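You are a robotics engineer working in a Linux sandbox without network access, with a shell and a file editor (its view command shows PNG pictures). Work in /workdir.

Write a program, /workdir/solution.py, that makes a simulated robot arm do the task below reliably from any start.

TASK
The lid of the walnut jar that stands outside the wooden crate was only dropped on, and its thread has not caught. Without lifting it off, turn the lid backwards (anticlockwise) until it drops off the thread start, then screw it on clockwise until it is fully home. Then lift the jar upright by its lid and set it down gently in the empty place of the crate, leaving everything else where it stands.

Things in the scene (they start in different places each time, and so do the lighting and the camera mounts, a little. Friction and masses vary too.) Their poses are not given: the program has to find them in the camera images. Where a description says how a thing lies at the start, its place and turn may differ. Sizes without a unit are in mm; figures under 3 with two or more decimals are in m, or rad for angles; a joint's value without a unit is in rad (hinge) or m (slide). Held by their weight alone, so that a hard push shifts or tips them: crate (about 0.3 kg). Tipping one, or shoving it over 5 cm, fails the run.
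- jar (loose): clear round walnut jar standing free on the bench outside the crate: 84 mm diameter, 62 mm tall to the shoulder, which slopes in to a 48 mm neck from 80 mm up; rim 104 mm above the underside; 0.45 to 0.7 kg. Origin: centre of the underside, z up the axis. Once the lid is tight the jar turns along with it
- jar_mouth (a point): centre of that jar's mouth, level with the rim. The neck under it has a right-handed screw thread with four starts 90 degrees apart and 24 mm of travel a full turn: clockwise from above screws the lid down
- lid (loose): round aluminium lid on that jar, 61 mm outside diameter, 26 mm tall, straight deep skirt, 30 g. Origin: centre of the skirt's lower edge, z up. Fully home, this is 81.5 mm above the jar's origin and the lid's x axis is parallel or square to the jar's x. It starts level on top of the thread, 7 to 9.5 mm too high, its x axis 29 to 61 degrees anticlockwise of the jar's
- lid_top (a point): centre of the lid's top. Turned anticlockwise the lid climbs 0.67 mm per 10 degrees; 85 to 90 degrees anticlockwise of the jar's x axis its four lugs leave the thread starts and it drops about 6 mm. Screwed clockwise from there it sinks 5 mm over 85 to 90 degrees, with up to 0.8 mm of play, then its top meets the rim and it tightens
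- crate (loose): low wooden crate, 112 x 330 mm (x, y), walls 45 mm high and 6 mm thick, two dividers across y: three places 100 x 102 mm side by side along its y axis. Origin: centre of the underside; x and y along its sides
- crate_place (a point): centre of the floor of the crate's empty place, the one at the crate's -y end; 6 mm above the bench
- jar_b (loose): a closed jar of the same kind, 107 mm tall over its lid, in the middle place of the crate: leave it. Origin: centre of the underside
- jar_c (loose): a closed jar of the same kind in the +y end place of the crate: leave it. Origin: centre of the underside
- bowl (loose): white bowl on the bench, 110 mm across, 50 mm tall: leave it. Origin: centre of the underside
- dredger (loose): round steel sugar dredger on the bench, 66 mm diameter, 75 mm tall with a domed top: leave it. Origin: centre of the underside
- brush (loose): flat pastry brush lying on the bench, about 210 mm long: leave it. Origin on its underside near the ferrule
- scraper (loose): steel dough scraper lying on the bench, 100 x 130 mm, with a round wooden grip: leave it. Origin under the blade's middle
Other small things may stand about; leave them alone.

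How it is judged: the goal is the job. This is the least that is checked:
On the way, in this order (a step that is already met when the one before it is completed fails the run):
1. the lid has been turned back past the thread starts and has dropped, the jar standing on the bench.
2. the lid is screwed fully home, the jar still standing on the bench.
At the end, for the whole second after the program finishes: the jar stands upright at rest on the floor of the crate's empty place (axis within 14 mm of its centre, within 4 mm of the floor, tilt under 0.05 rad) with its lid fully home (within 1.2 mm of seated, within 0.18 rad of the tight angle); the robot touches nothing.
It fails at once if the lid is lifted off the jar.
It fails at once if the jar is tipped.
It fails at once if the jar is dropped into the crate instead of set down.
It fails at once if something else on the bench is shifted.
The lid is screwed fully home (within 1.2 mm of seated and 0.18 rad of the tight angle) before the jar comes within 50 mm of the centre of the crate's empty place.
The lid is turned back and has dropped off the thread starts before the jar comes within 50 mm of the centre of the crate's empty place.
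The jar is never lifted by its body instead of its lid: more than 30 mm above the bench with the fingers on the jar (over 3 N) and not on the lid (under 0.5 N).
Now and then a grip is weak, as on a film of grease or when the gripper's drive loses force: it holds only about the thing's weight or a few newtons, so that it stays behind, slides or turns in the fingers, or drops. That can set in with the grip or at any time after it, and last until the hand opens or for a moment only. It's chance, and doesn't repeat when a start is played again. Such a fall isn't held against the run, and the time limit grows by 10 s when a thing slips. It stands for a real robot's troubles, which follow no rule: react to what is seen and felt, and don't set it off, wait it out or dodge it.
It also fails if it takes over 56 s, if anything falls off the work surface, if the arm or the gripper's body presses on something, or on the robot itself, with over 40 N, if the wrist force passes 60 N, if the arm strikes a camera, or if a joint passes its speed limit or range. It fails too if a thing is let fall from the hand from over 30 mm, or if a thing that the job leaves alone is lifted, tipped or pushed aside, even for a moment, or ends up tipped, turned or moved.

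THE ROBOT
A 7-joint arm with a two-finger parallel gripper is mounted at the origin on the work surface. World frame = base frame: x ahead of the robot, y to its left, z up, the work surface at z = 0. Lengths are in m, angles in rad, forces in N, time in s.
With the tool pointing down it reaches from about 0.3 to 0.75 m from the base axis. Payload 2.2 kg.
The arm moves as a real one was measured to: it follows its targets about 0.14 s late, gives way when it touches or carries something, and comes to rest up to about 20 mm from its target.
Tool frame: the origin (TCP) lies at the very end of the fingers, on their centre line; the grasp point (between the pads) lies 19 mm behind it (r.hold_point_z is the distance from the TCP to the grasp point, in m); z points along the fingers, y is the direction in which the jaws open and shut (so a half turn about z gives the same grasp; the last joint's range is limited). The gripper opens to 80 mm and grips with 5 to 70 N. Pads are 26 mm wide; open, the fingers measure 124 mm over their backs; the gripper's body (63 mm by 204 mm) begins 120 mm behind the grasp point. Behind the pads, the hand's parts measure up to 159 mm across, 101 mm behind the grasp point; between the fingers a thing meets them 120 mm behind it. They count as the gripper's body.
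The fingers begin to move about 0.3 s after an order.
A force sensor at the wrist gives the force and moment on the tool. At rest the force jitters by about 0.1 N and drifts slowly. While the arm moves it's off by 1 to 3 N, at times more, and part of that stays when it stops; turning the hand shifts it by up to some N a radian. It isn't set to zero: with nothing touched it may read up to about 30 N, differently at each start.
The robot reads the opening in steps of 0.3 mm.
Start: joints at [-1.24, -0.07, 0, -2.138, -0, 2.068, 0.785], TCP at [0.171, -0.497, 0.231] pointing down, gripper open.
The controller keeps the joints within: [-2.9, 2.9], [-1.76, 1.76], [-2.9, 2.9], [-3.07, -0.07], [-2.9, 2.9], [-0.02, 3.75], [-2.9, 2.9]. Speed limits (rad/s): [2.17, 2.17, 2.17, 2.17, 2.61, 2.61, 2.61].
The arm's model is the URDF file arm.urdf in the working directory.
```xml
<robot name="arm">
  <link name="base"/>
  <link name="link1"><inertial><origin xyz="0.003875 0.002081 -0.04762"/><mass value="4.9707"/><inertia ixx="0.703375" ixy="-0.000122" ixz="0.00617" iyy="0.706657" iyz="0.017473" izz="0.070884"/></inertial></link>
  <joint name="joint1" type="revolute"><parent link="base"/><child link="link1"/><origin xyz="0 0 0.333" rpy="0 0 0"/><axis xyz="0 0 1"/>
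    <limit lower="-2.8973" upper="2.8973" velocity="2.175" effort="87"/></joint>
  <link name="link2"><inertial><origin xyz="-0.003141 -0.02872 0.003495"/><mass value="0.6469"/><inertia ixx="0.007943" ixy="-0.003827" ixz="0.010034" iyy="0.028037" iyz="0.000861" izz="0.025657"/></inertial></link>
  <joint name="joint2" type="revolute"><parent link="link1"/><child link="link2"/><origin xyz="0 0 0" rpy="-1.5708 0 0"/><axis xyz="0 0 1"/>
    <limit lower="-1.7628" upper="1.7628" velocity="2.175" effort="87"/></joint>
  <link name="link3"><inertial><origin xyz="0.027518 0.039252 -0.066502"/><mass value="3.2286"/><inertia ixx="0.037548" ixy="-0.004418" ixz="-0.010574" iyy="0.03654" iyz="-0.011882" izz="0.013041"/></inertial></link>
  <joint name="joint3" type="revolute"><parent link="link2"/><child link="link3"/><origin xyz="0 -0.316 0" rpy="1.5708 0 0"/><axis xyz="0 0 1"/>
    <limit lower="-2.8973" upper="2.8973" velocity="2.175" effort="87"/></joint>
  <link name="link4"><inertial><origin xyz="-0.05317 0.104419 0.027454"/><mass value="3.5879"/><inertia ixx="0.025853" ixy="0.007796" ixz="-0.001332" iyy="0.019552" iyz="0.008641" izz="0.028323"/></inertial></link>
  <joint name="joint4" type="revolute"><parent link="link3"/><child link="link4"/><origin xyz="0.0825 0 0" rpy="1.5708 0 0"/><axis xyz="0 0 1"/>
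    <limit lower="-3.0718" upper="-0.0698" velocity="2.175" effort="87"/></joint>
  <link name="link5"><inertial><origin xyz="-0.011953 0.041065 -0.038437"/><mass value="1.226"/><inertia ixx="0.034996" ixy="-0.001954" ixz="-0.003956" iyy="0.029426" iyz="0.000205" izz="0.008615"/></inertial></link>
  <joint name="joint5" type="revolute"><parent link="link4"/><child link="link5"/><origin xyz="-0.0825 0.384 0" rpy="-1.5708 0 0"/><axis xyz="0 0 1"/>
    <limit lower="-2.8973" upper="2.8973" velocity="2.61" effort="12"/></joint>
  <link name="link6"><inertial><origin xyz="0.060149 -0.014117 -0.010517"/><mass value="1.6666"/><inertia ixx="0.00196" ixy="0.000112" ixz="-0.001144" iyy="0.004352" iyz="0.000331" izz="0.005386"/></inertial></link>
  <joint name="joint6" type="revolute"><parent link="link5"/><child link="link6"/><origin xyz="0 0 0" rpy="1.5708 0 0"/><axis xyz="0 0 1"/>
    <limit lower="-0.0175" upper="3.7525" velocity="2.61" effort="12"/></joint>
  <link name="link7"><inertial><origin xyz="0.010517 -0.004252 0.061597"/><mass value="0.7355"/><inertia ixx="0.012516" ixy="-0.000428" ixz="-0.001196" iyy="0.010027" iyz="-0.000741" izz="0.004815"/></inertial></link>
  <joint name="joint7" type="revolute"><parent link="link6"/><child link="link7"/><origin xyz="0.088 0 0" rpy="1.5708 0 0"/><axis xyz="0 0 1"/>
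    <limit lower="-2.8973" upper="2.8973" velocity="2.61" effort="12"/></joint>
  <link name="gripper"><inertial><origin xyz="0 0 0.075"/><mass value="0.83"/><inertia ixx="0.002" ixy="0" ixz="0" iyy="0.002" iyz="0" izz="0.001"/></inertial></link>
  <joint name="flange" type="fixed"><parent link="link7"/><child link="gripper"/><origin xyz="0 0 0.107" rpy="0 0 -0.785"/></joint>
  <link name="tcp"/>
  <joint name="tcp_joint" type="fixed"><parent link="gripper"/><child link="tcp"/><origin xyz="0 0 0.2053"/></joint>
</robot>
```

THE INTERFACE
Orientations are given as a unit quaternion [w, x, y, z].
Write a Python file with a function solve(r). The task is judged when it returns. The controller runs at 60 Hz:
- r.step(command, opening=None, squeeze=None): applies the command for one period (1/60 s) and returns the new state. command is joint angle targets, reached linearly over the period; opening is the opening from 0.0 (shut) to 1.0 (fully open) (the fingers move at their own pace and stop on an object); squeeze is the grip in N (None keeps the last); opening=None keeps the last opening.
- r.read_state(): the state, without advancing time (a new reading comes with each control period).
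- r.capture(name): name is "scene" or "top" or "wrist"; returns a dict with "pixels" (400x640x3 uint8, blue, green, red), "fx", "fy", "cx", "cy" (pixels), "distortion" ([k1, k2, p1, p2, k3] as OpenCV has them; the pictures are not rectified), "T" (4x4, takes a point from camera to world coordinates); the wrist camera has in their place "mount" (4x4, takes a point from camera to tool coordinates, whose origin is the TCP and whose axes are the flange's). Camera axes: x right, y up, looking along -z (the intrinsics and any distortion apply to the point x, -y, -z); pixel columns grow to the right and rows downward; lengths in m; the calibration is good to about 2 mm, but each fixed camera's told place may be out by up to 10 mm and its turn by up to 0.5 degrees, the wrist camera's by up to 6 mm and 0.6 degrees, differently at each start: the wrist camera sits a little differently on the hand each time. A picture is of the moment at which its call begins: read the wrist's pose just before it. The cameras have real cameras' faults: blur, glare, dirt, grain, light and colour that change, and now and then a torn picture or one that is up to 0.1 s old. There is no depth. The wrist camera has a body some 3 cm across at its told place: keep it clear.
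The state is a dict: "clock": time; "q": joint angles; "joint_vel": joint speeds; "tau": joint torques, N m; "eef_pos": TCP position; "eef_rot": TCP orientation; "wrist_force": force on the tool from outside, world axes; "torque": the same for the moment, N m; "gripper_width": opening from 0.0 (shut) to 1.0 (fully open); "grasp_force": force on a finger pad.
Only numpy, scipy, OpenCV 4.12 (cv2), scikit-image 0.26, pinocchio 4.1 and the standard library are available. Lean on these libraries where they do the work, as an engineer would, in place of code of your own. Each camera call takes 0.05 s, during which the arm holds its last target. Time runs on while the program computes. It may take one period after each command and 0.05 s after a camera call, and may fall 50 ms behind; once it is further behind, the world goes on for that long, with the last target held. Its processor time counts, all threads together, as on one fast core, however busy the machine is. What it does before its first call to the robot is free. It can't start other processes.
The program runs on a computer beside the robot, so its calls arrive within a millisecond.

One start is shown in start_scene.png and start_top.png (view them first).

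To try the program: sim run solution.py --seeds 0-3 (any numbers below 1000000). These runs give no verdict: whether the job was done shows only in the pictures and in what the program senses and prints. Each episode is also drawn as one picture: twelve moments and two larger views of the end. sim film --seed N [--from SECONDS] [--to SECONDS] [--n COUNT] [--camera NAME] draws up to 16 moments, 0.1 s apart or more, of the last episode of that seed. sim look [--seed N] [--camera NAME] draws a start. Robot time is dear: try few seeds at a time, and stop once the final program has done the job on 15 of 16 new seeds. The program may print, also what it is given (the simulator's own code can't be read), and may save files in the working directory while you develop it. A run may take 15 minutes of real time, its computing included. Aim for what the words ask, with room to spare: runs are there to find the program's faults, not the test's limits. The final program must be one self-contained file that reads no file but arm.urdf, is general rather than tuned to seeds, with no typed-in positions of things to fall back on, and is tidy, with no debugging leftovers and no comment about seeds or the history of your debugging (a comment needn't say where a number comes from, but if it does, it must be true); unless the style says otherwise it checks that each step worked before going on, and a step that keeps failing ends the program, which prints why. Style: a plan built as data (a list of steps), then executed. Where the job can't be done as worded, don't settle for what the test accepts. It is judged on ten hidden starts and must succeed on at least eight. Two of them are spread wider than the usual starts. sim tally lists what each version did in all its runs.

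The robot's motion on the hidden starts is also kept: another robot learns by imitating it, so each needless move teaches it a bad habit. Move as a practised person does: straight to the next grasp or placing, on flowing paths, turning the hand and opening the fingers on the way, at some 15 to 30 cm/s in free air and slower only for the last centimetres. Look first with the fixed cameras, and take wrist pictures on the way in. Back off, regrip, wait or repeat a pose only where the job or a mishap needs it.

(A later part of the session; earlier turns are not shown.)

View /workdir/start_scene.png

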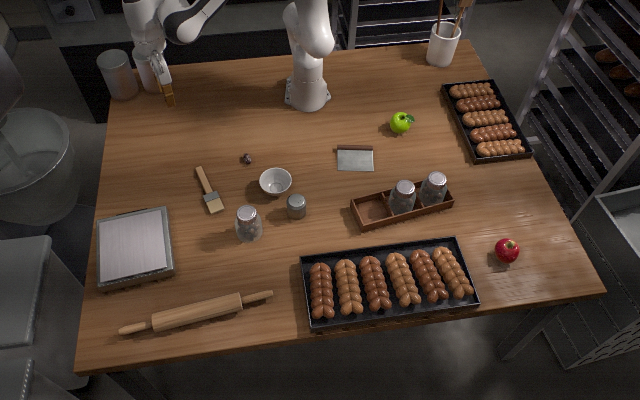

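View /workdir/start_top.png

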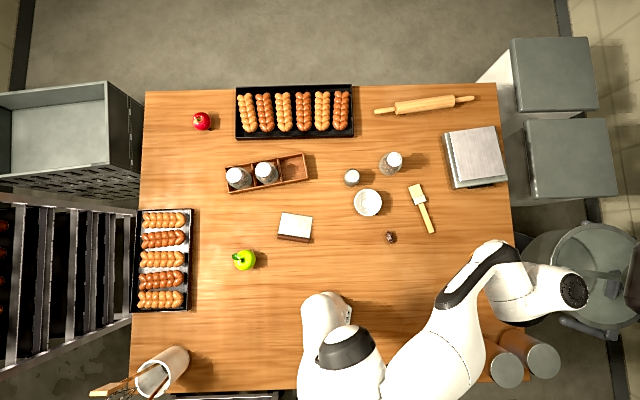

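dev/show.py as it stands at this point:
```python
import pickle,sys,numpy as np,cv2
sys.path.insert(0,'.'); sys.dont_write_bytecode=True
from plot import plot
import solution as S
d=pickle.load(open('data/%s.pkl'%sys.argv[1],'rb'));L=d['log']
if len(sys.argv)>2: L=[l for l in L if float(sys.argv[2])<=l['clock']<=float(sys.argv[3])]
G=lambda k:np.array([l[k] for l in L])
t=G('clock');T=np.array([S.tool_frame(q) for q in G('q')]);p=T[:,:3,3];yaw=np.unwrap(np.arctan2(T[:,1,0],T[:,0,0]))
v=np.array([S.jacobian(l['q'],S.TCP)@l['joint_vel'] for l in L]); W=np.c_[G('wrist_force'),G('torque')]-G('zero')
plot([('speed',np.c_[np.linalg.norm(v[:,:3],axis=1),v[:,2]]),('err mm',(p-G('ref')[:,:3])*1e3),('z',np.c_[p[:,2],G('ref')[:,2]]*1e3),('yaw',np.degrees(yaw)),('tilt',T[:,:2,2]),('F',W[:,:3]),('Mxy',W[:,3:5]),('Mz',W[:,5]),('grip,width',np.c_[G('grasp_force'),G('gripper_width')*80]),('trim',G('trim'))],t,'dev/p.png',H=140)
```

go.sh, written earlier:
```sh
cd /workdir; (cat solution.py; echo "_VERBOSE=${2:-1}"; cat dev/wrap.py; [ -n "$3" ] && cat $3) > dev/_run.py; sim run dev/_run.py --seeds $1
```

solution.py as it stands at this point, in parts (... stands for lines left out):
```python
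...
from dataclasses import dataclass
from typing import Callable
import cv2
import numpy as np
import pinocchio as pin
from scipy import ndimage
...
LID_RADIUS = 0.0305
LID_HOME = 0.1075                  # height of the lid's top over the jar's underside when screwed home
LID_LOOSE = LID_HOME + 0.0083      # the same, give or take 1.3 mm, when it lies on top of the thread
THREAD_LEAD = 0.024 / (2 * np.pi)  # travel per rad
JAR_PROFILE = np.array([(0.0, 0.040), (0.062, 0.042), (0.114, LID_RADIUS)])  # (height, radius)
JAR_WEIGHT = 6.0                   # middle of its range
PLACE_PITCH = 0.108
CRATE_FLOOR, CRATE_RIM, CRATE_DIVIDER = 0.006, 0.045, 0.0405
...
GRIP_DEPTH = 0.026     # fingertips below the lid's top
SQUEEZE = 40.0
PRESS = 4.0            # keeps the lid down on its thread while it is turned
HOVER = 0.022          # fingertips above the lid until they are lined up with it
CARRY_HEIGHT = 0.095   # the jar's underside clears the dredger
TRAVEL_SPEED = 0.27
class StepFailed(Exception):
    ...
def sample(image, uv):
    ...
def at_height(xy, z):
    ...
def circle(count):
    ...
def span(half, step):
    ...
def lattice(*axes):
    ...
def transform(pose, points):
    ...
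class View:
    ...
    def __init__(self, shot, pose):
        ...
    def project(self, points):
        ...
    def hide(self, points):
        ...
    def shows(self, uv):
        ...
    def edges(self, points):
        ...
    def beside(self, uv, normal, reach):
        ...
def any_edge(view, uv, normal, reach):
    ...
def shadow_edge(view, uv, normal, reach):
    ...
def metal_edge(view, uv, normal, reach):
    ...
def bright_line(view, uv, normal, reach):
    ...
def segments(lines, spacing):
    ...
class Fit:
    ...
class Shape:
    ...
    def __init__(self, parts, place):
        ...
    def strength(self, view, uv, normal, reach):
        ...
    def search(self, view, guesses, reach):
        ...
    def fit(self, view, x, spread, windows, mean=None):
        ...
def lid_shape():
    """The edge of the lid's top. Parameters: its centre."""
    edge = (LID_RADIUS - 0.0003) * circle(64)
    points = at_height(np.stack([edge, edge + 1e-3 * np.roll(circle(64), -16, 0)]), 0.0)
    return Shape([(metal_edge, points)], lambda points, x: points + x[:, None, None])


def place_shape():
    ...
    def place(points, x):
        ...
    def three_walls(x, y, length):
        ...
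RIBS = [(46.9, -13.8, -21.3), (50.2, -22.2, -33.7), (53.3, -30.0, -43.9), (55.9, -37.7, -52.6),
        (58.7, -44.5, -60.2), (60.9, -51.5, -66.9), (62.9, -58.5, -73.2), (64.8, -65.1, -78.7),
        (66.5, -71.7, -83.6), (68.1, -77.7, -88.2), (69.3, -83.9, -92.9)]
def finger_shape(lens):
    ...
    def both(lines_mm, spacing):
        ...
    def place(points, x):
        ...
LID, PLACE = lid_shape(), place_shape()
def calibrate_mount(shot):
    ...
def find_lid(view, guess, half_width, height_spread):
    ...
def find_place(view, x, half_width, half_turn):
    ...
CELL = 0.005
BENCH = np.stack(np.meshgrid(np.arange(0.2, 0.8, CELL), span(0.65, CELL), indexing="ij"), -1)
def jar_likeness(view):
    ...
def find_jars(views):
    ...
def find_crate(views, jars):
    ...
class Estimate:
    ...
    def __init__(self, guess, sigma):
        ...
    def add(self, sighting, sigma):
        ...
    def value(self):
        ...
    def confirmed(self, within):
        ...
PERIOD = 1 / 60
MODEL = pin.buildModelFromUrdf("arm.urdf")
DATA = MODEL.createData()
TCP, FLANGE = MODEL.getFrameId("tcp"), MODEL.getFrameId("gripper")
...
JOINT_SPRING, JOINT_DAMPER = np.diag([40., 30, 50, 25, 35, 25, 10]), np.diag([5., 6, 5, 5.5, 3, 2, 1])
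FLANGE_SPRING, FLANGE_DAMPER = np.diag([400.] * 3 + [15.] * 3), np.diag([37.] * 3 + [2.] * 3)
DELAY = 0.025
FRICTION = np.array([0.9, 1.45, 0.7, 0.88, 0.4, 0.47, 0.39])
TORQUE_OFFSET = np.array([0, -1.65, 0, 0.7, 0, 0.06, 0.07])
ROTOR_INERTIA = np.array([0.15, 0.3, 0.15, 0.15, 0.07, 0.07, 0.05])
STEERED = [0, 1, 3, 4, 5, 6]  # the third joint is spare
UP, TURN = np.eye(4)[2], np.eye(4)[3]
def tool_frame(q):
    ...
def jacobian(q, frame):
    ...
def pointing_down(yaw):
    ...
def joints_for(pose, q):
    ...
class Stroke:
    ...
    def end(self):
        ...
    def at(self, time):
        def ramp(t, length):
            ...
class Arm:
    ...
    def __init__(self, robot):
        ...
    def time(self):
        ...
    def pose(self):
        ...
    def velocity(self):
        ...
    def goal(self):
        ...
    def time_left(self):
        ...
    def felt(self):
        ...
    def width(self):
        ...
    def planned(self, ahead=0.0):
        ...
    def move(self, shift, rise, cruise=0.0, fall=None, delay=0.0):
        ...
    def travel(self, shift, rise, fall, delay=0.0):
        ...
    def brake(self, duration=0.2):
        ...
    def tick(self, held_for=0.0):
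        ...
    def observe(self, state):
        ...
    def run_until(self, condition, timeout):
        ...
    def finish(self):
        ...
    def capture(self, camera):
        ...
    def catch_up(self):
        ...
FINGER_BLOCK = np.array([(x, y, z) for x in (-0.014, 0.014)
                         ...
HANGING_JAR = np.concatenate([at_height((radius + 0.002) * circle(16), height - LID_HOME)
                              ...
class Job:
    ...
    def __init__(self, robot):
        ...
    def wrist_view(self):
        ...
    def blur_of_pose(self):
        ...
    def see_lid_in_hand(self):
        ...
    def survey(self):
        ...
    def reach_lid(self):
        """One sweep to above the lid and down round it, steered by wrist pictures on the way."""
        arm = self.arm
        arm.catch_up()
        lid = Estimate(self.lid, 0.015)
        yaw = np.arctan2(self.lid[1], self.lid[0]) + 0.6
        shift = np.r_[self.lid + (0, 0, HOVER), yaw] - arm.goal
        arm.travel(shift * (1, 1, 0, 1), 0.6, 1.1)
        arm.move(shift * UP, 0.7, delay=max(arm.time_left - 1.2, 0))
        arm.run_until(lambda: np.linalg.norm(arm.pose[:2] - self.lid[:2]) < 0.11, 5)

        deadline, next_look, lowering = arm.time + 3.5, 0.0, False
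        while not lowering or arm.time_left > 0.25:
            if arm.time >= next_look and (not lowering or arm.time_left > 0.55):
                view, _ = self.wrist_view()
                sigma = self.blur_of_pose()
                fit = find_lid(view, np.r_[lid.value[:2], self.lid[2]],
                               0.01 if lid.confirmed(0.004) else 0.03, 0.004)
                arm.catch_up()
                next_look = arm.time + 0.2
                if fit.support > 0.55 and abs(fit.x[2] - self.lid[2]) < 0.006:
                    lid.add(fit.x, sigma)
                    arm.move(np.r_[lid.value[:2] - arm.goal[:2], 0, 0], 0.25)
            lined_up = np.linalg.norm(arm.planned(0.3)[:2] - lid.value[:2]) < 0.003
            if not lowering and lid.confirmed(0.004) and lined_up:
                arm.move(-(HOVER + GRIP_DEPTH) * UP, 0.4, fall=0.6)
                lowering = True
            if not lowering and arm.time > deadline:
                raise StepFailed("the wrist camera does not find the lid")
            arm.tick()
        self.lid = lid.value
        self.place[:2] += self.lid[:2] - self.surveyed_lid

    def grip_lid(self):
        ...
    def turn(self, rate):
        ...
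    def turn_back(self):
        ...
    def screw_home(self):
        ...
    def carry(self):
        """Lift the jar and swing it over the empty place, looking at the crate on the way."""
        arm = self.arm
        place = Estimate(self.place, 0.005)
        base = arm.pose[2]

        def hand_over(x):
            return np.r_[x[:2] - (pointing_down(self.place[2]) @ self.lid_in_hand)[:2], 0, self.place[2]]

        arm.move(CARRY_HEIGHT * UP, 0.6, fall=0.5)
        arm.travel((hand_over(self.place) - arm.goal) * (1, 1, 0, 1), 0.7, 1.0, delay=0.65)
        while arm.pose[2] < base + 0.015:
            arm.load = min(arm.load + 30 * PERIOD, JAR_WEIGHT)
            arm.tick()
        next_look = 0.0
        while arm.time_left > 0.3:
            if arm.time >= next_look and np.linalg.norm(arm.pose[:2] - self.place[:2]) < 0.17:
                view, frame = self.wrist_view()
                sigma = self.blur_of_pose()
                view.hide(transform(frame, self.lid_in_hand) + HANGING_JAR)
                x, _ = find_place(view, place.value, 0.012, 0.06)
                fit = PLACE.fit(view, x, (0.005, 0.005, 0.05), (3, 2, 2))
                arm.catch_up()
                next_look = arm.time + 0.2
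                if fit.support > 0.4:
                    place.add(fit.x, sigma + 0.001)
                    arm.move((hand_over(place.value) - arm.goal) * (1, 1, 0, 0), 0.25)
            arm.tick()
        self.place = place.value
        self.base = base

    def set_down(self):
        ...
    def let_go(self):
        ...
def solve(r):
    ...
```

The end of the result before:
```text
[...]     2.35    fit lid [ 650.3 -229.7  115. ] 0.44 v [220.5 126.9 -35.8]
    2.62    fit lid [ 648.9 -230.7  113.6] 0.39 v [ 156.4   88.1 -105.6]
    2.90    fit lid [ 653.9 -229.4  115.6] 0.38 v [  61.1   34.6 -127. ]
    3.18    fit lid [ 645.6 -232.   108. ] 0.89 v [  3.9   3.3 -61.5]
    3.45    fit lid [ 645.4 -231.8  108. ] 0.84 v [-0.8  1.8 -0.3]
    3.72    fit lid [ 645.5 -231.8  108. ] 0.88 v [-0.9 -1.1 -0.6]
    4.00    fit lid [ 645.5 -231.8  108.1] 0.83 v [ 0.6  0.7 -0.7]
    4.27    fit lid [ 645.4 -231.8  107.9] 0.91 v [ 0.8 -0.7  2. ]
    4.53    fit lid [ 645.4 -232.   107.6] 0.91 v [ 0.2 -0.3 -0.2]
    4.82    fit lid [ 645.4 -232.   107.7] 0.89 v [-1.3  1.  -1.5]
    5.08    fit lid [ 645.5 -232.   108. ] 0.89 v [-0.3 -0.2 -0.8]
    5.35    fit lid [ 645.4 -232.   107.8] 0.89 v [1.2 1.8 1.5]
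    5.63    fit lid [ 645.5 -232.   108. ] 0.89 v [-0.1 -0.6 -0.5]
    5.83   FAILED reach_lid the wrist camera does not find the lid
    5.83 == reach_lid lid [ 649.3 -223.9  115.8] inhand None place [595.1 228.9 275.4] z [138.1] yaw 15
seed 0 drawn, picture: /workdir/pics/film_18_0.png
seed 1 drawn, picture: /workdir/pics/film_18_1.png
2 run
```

```bash
cd /workdir; ls -la data/run*; python3 dev/show.py run_2757_12162; python3 - <<'E'
import pickle,cv2,numpy as np
d=pickle.load(open('data/run_2757_12162.pkl','rb'))
ims=[p[2]['pixels'] for p in d['pics'][3:7]]
cv2.imwrite('dev/w.png',(np.vstack([np.hstack(ims[:2]),np.hstack(ims[2:])])*1.8).clip(0,255).astype('uint8'))
E
```

View /workdir/dev/w.png

View /workdir/dev/p.png

View /workdir/pics/film_18_0.png

```text
-rw-r--r-- 1 agent agent 12545331 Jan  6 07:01 data/run_2757_12162.pkl
-rw-r--r-- 1 agent agent 67108864 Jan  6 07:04 data/run_2813_12375.pkl
```

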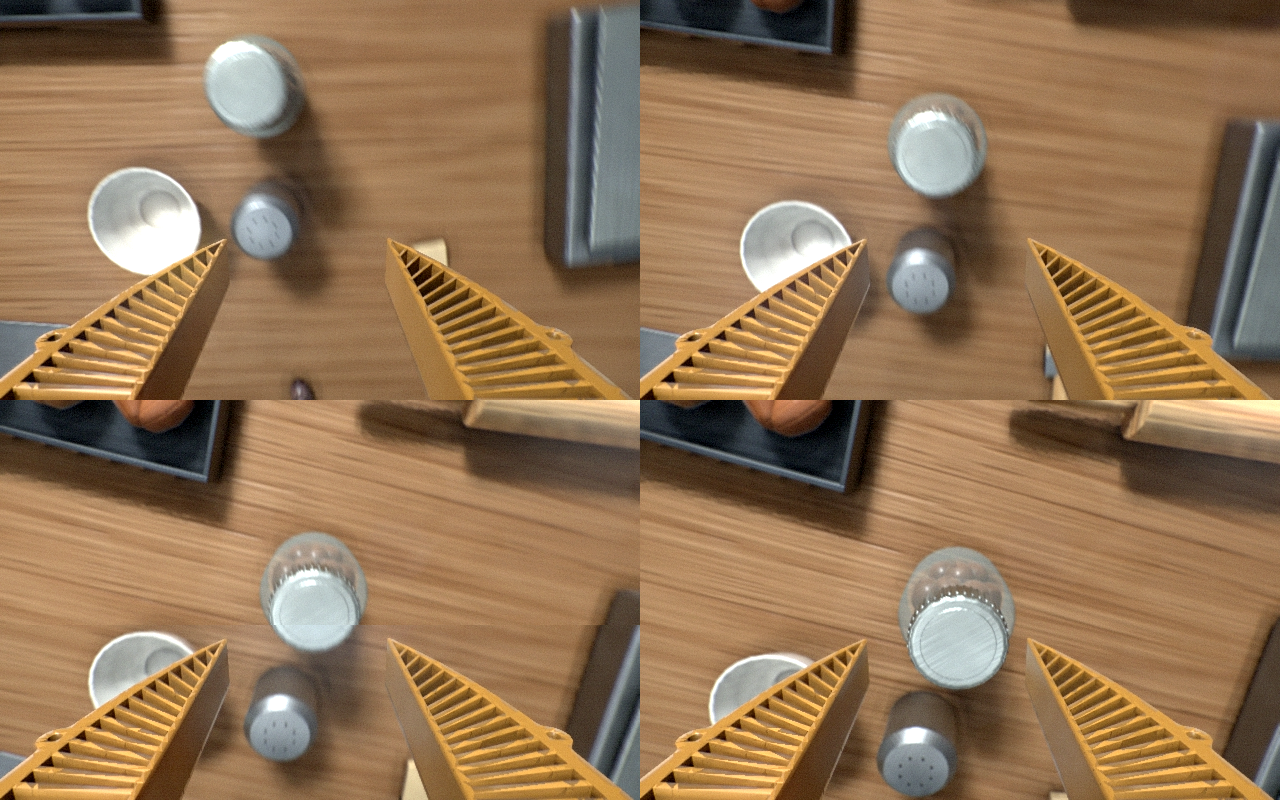

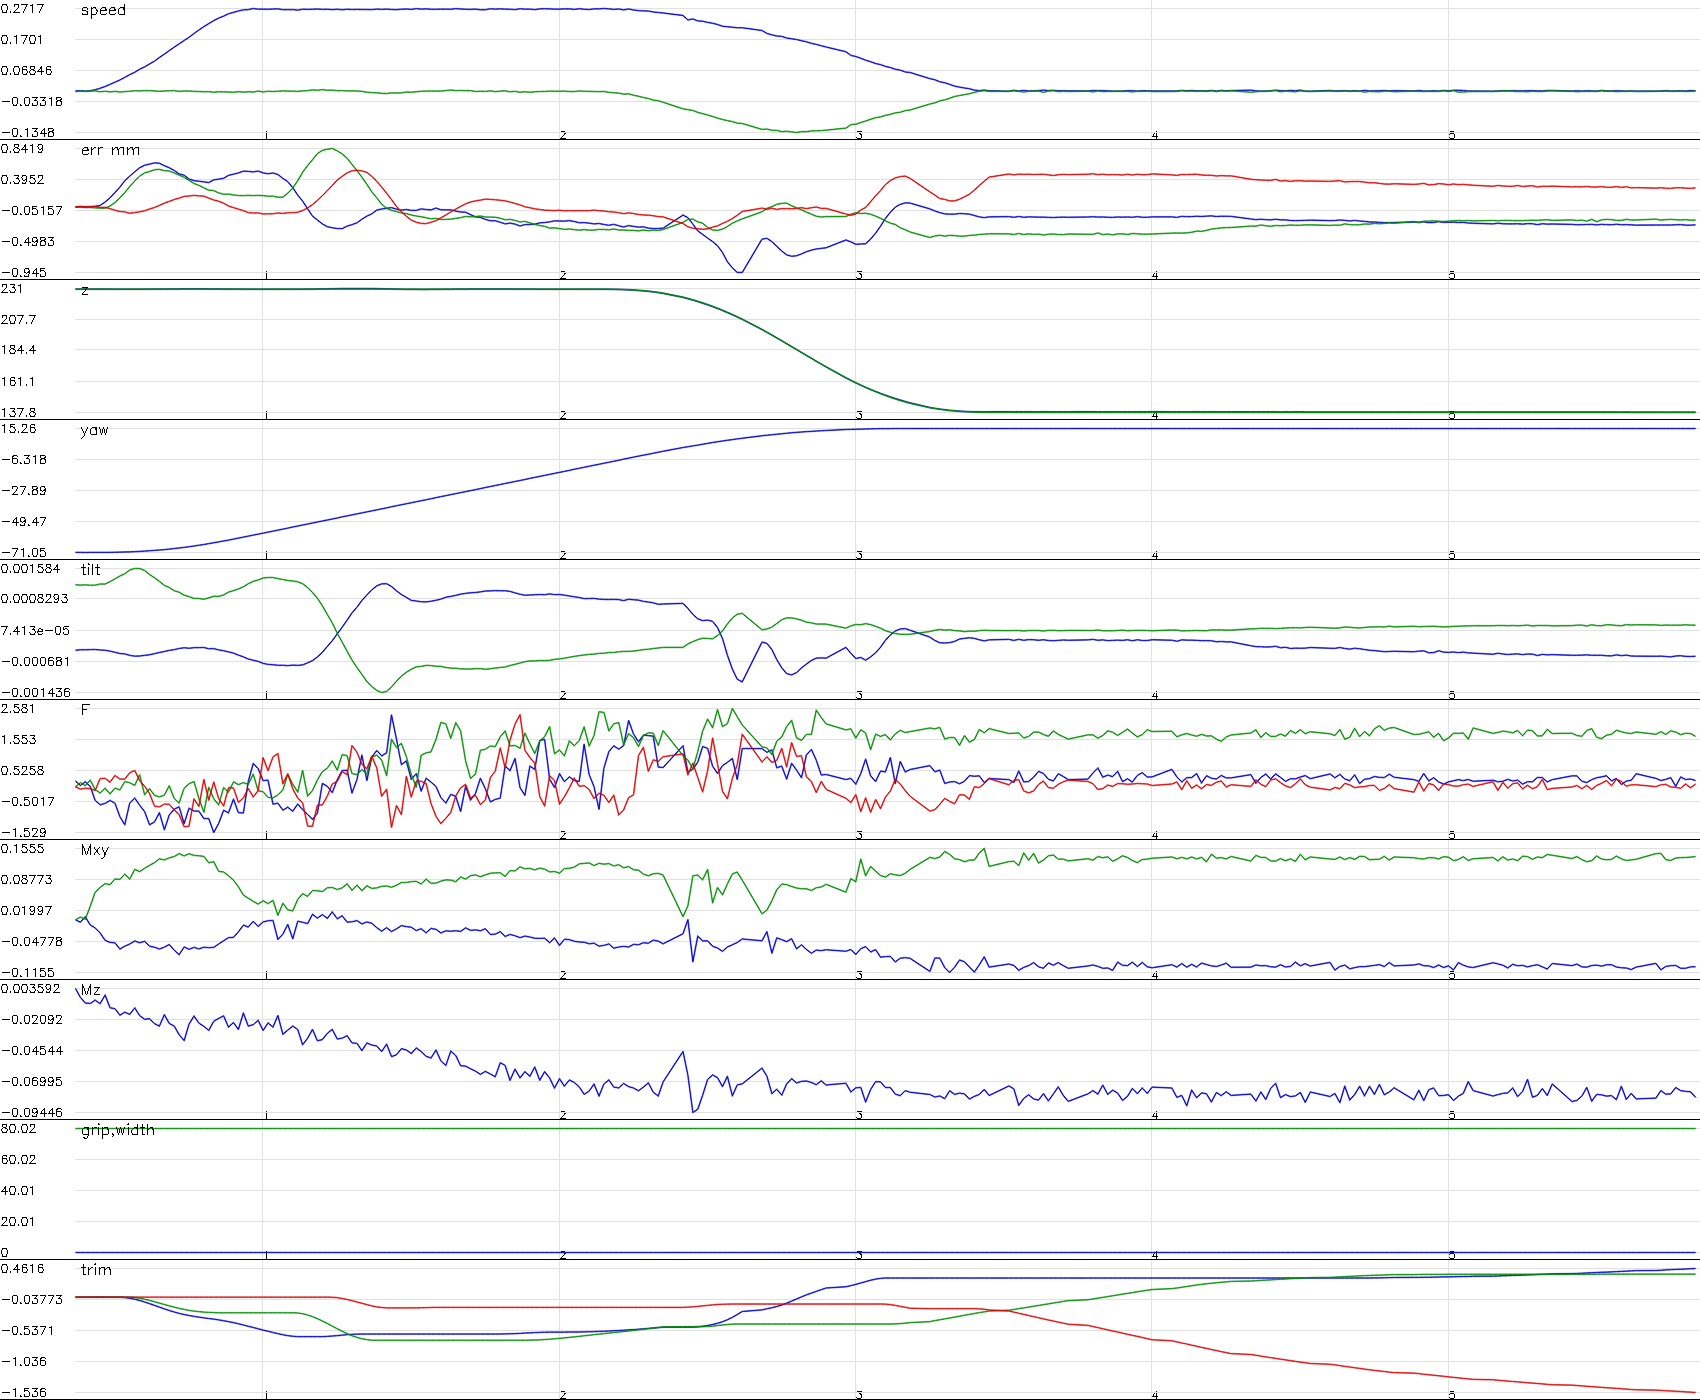

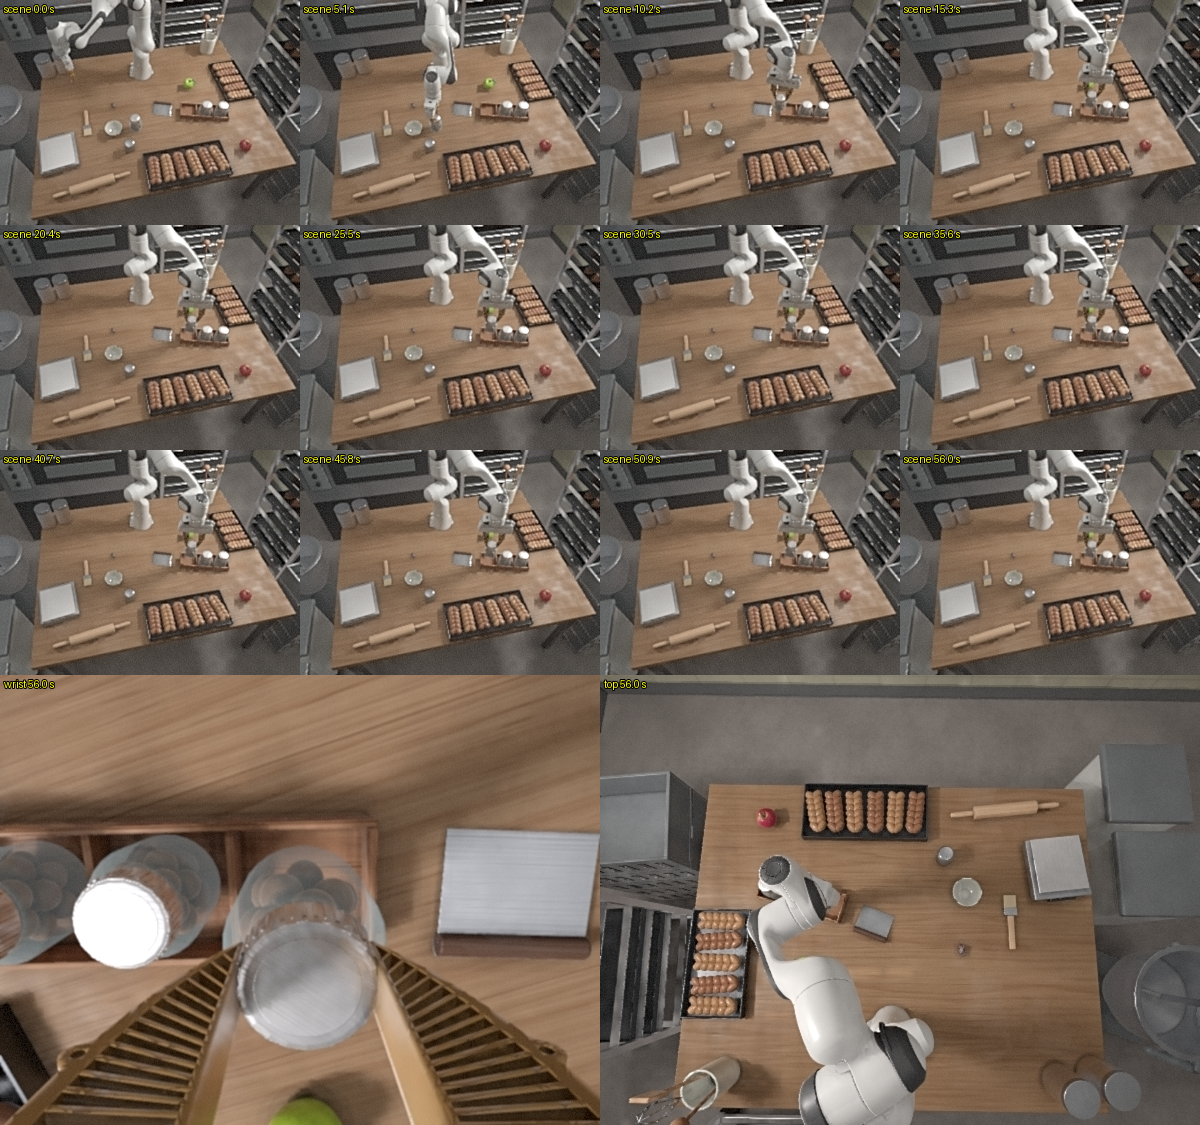

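```bash
cd /workdir; rm data/run_2813*; python3 - <<'E'
s=open('solution.py').read()
s=s.replace("(LID_RADIUS - 0.0003)","(LID_RADIUS - 0.0014)")
s=s.replace("if fit.support > 0.55 and abs(fit.x[2] - self.lid[2]) < 0.006","if fit.support > 0.35 and abs(fit.x[2] - self.lid[2]) < 0.007")
s=s.replace("""        next_look = 0.0
        while arm.time_left > 0.3:""","""        next_look, arrival = 0.0, arm.time + arm.time_left
        while arm.time < arrival - 0.1:""")
open('solution.py','w').write(s)
E
bash dev/go.sh 0-1
```

```text
seed 0: ran (14.62 s, 0.17 s of it while the program computed)
  peaks (forces smoothed over 0.04 s; joint_speed as a share of its limit): {'wrist_N': 9.05, 'joint_speed': 0.52}
  printed:
    run_2813_12375
    0.00    fit fingers [-4.3  2.7 -2.6  6.8  2.4 -3.2] 0.81 v [-1.5 -2.1  0.8]
    0.00 == survey lid [ 490.1 -133.8  115.8] inhand None place [ 442.7  252.8 -302.2] z [230.5] yaw -71
    2.07    fit lid [ 494.6 -129.4  116.2] 0.52 v [168.5 190.  -37.7]
    2.33    fit lid [ 495.3 -132.3  120.9] 0.58 v [ 130.9  147.1 -107.9]
    2.62    fit lid [ 495.5 -131.4  111. ] 0.56 v [  54.8   40.8 -154.4]
    2.90    fit lid [ 494.7 -133.2  116.5] 0.78 v [   3.1    7.1 -152.1]
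    3.25 == reach_lid lid [ 494.8 -132.9  115.9] inhand None place [ 447.4  253.7 -302.2] z [92.3] yaw 19
    3.83    fit lid [ 494.1 -132.6  115.1] 0.85 v [ 0.2 -0.3  0.5]
    3.88 == grip_lid lid [ 494.1 -132.6  115.1] inhand [ -0.9  -0.3 -24.8] place [ 447.4  253.7 -302.2] z [90.3] yaw 19
    5.15    fit lid [ 493.9 -133.3  112.4] 0.80 v [2.1 0.2 1.5]
    5.20 == turn_back lid [ 493.9 -133.3  112.4] inhand [ -0.9   0.  -24.6] place [ 447.4  253.7 -302.2] z [87.8] yaw 73
    7.55    fit lid [ 495.1 -133.3  107.8] 0.93 v [0.8 0.4 0.6]
    7.60 == screw_home lid [ 495.1 -133.3  107.8] inhand [ -0.4  -0.2 -26.3] place [ 447.4  253.7 -302.2] z [81.5] yaw -70
    9.47    fit place [ 444.7  248.1 -300.2] 0.41 v [-38.9 267.5   3. ]
    9.73    fit place [ 442.8  248.5 -295.4] 0.65 v [-26.3 257.3  -3.7]
    10.00    fit place [ 442.9  248.5 -276.9] 0.62 v [-19.6 165.7   3.1]
    10.27    fit place [ 443.4  249.3 -292.5] 0.65 v [-20.8  43.9  -0.2]
    10.48 == carry lid [ 495.1 -133.3  107.8] inhand [ -0.4  -0.2 -26.3] place [ 443.4  249.1 -291. ] z [174.9] yaw -17
    11.95 == set_down lid [ 495.1 -133.3  107.8] inhand [ -0.4  -0.2 -26.3] place [ 443.4  249.1 -291. ] z [87.9] yaw -17
    13.27    fit lid [443.8 248.7 115.6] 0.75 v [ 2.3 -0.2  1.9]
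    13.27 == let_go lid [443.8 248.7 115.6] inhand [ -0.4  -0.2 -26.3] place [ 443.4  249.1 -291. ] z [156.2] yaw -17
seed 1: ran (15.66 s, 0.12 s of it while the program computed)
  peaks (forces smoothed over 0.04 s; joint_speed as a share of its limit): {'wrist_N': 7.94, 'joint_speed': 0.52}
  printed:
    run_2757_12162
    0.00    fit fingers [-3.4 -3.9 -1.7  2.4  2.1 -2.1] 0.80 v [ 1.1 -1.4  1.2]
    0.00 == survey lid [ 649.1 -224.1  115.8] inhand None place [595.6 229.3 271. ] z [230.5] yaw -71
    2.27    fit lid [ 650.5 -228.6  117.8] 0.25 v [220.5 126.6 -36. ]
    2.56    fit lid [ 650.3 -229.   116.5] 0.42 v [ 151.    83.4 -110.7]
    2.83    fit lid [ 652.9 -229.8  113.9] 0.64 v [  64.3   17.5 -126.7]
    3.09    fit lid [ 647.6 -231.6  108.9] 0.70 v [  18.6   -6.2 -102.2]
    3.38    fit lid [ 648.5 -231.   115. ] 0.91 v [-17.8   1.2 -95.2]
    3.73 == reach_lid lid [ 648.1 -231.3  112.1] inhand None place [594.5 222.1 271. ] z [91.4] yaw 15
    4.31    fit lid [ 648.6 -231.3  114.7] 0.89 v [ 0.5  2.6 -0.4]
    4.36 == grip_lid lid [ 648.6 -231.3  114.7] inhand [  0.6  -0.  -24.5] place [594.5 222.1 271. ] z [90.2] yaw 15
    5.92    fit lid [ 648.5 -231.5  110.9] 0.72 v [ 2.1  1.5 -2.7]
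    5.97 == turn_back lid [ 648.5 -231.5  110.9] inhand [  0.1   0.2 -22.3] place [594.5 222.1 271. ] z [88.5] yaw 83
    8.32    fit lid [ 649.4 -232.4  107.1] 0.72 v [-0.5 -1.9  0.9]
    8.38 == screw_home lid [ 649.4 -232.4  107.1] inhand [  0.8  -0.1 -24.7] place [594.5 222.1 271. ] z [82.4] yaw -60
    10.49    fit place [597.9 220.4 282.9] 0.49 v [-33.2 268.7   0.2]
    10.76    fit place [598.1 222.4 269.9] 0.45 v [-27.7 252.8   3.5]
    11.03    fit place [599.5 223.2 272. ] 0.41 v [-21.2 164.8  -3.6]
    11.29    fit place [597.  225.5 284.8] 0.59 v [ 7.9 59.9 -0.6]
    11.51 == carry lid [ 649.4 -232.4  107.1] inhand [  0.8  -0.1 -24.7] place [599.  222.9 271.3] z [176.2] yaw 15
    12.99 == set_down lid [ 649.4 -232.4  107.1] inhand [  0.8  -0.1 -24.7] place [599.  222.9 271.3] z [88.6] yaw 15
    14.31    fit lid [598.4 222.7 114. ] 0.84 v [ 0.6  0.6 -0.5]
    14.31 == let_go lid [598.4 222.7 114. ] inhand [  0.8  -0.1 -24.7] place [599.  222.9 271.3] z [156.7] yaw 15
seed 0 drawn, picture: /workdir/pics/film_20_0.png
seed 1 drawn, picture: /workdir/pics/film_20_1.png
2 run
```

```bash
cd /workdir; python3 dev/show.py run_2757_12162 2.5 15; cp dev/p.png dev/w.png; python3 dev/show.py run_2813_12375 3 9
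```

View /workdir/dev/w.png

View /workdir/dev/p.png

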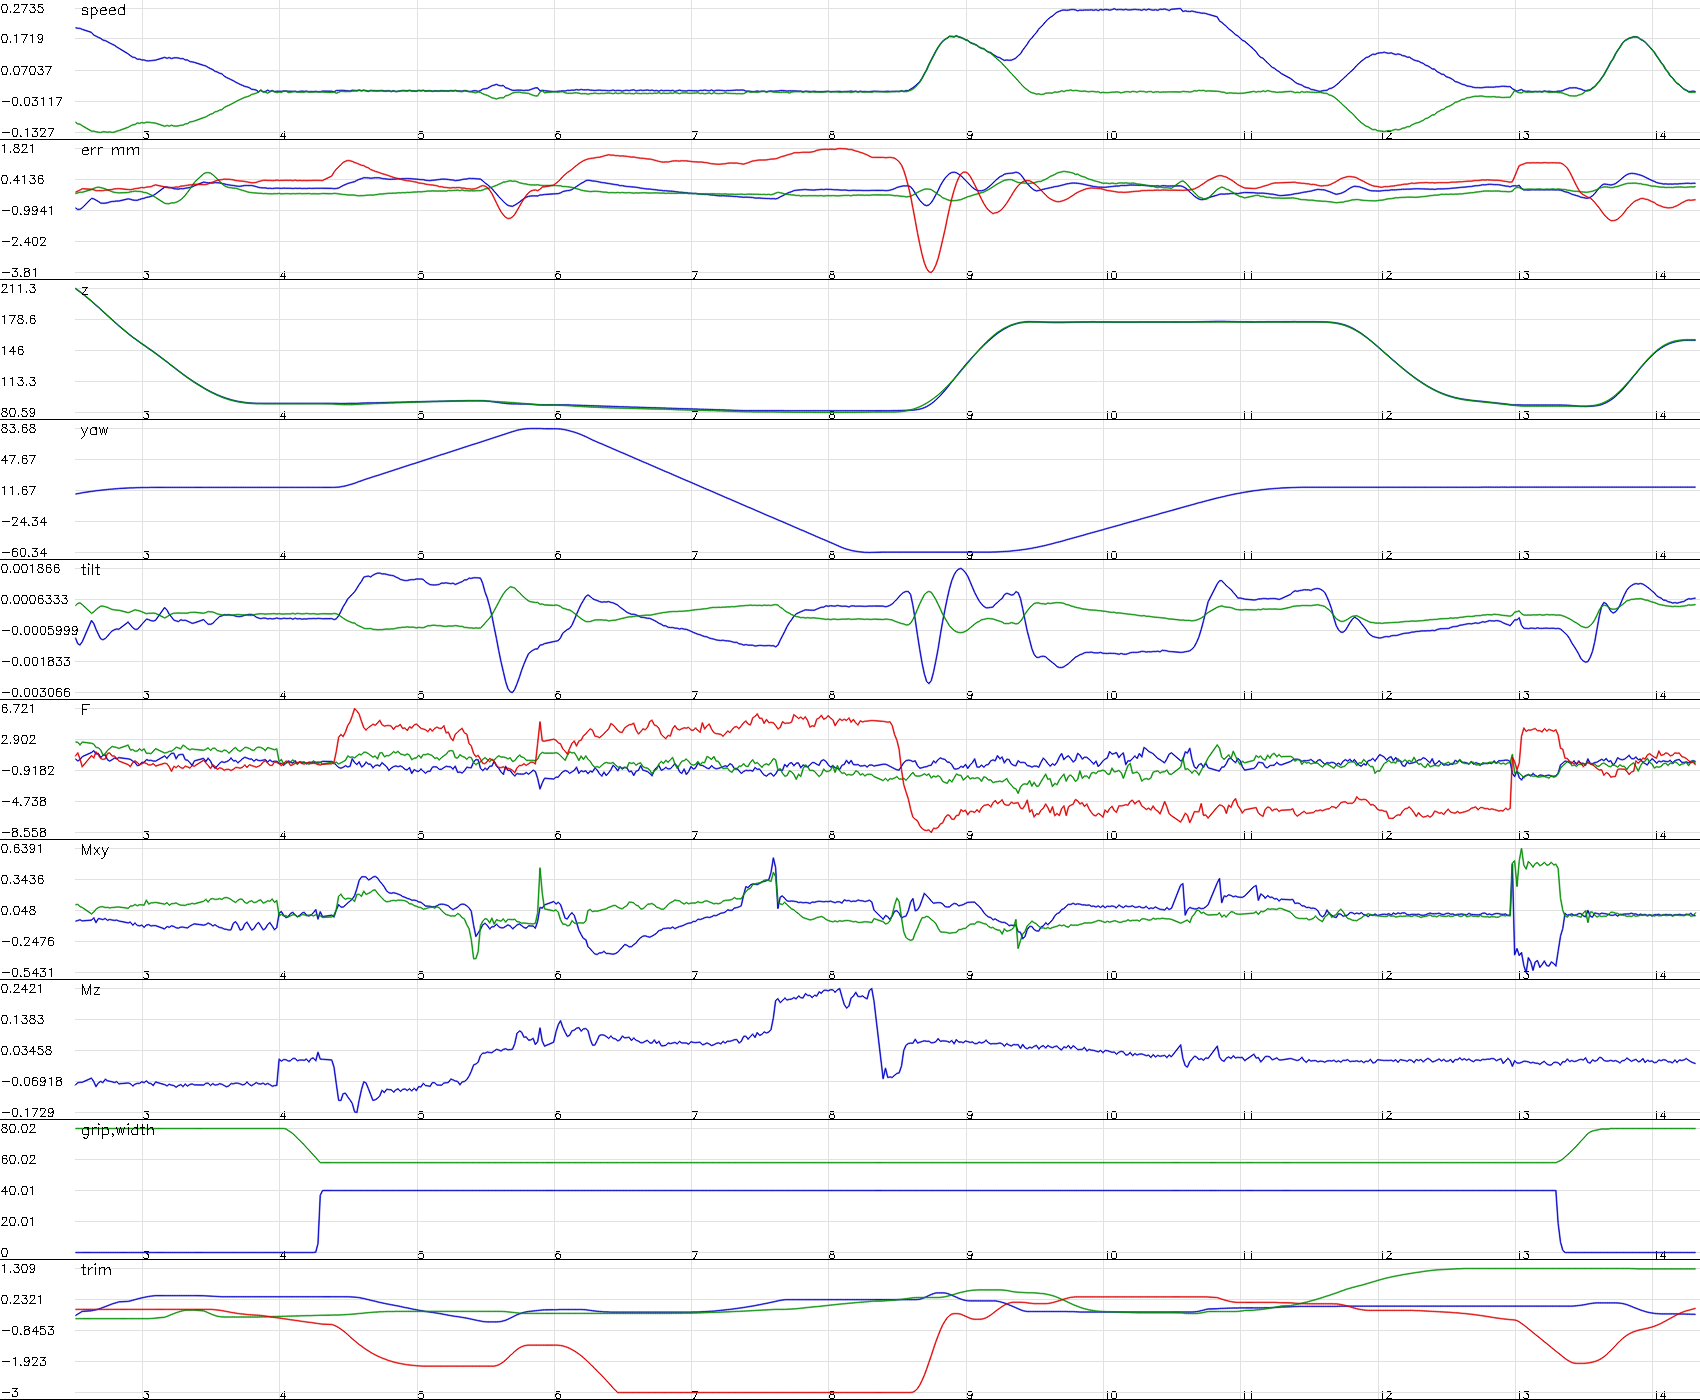

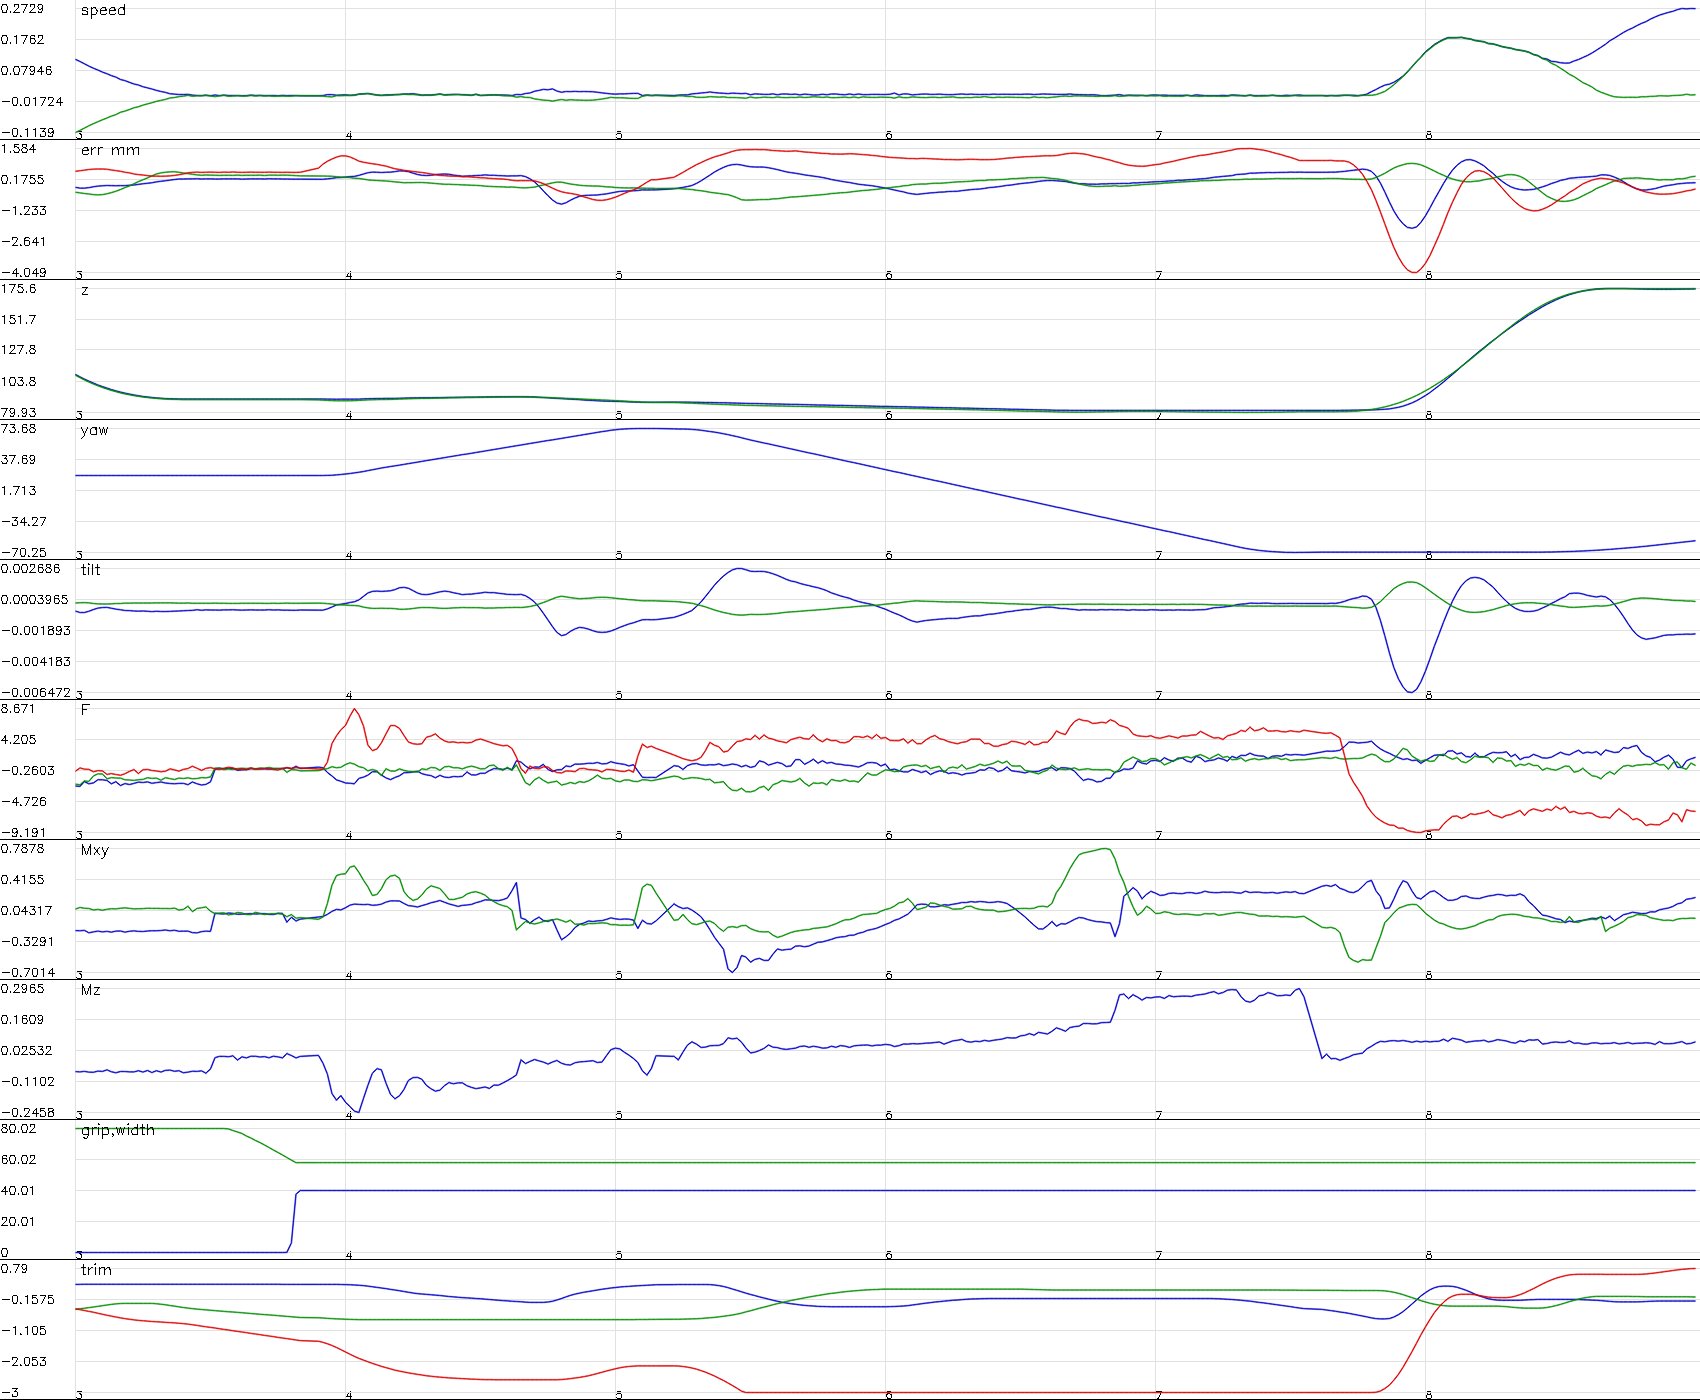

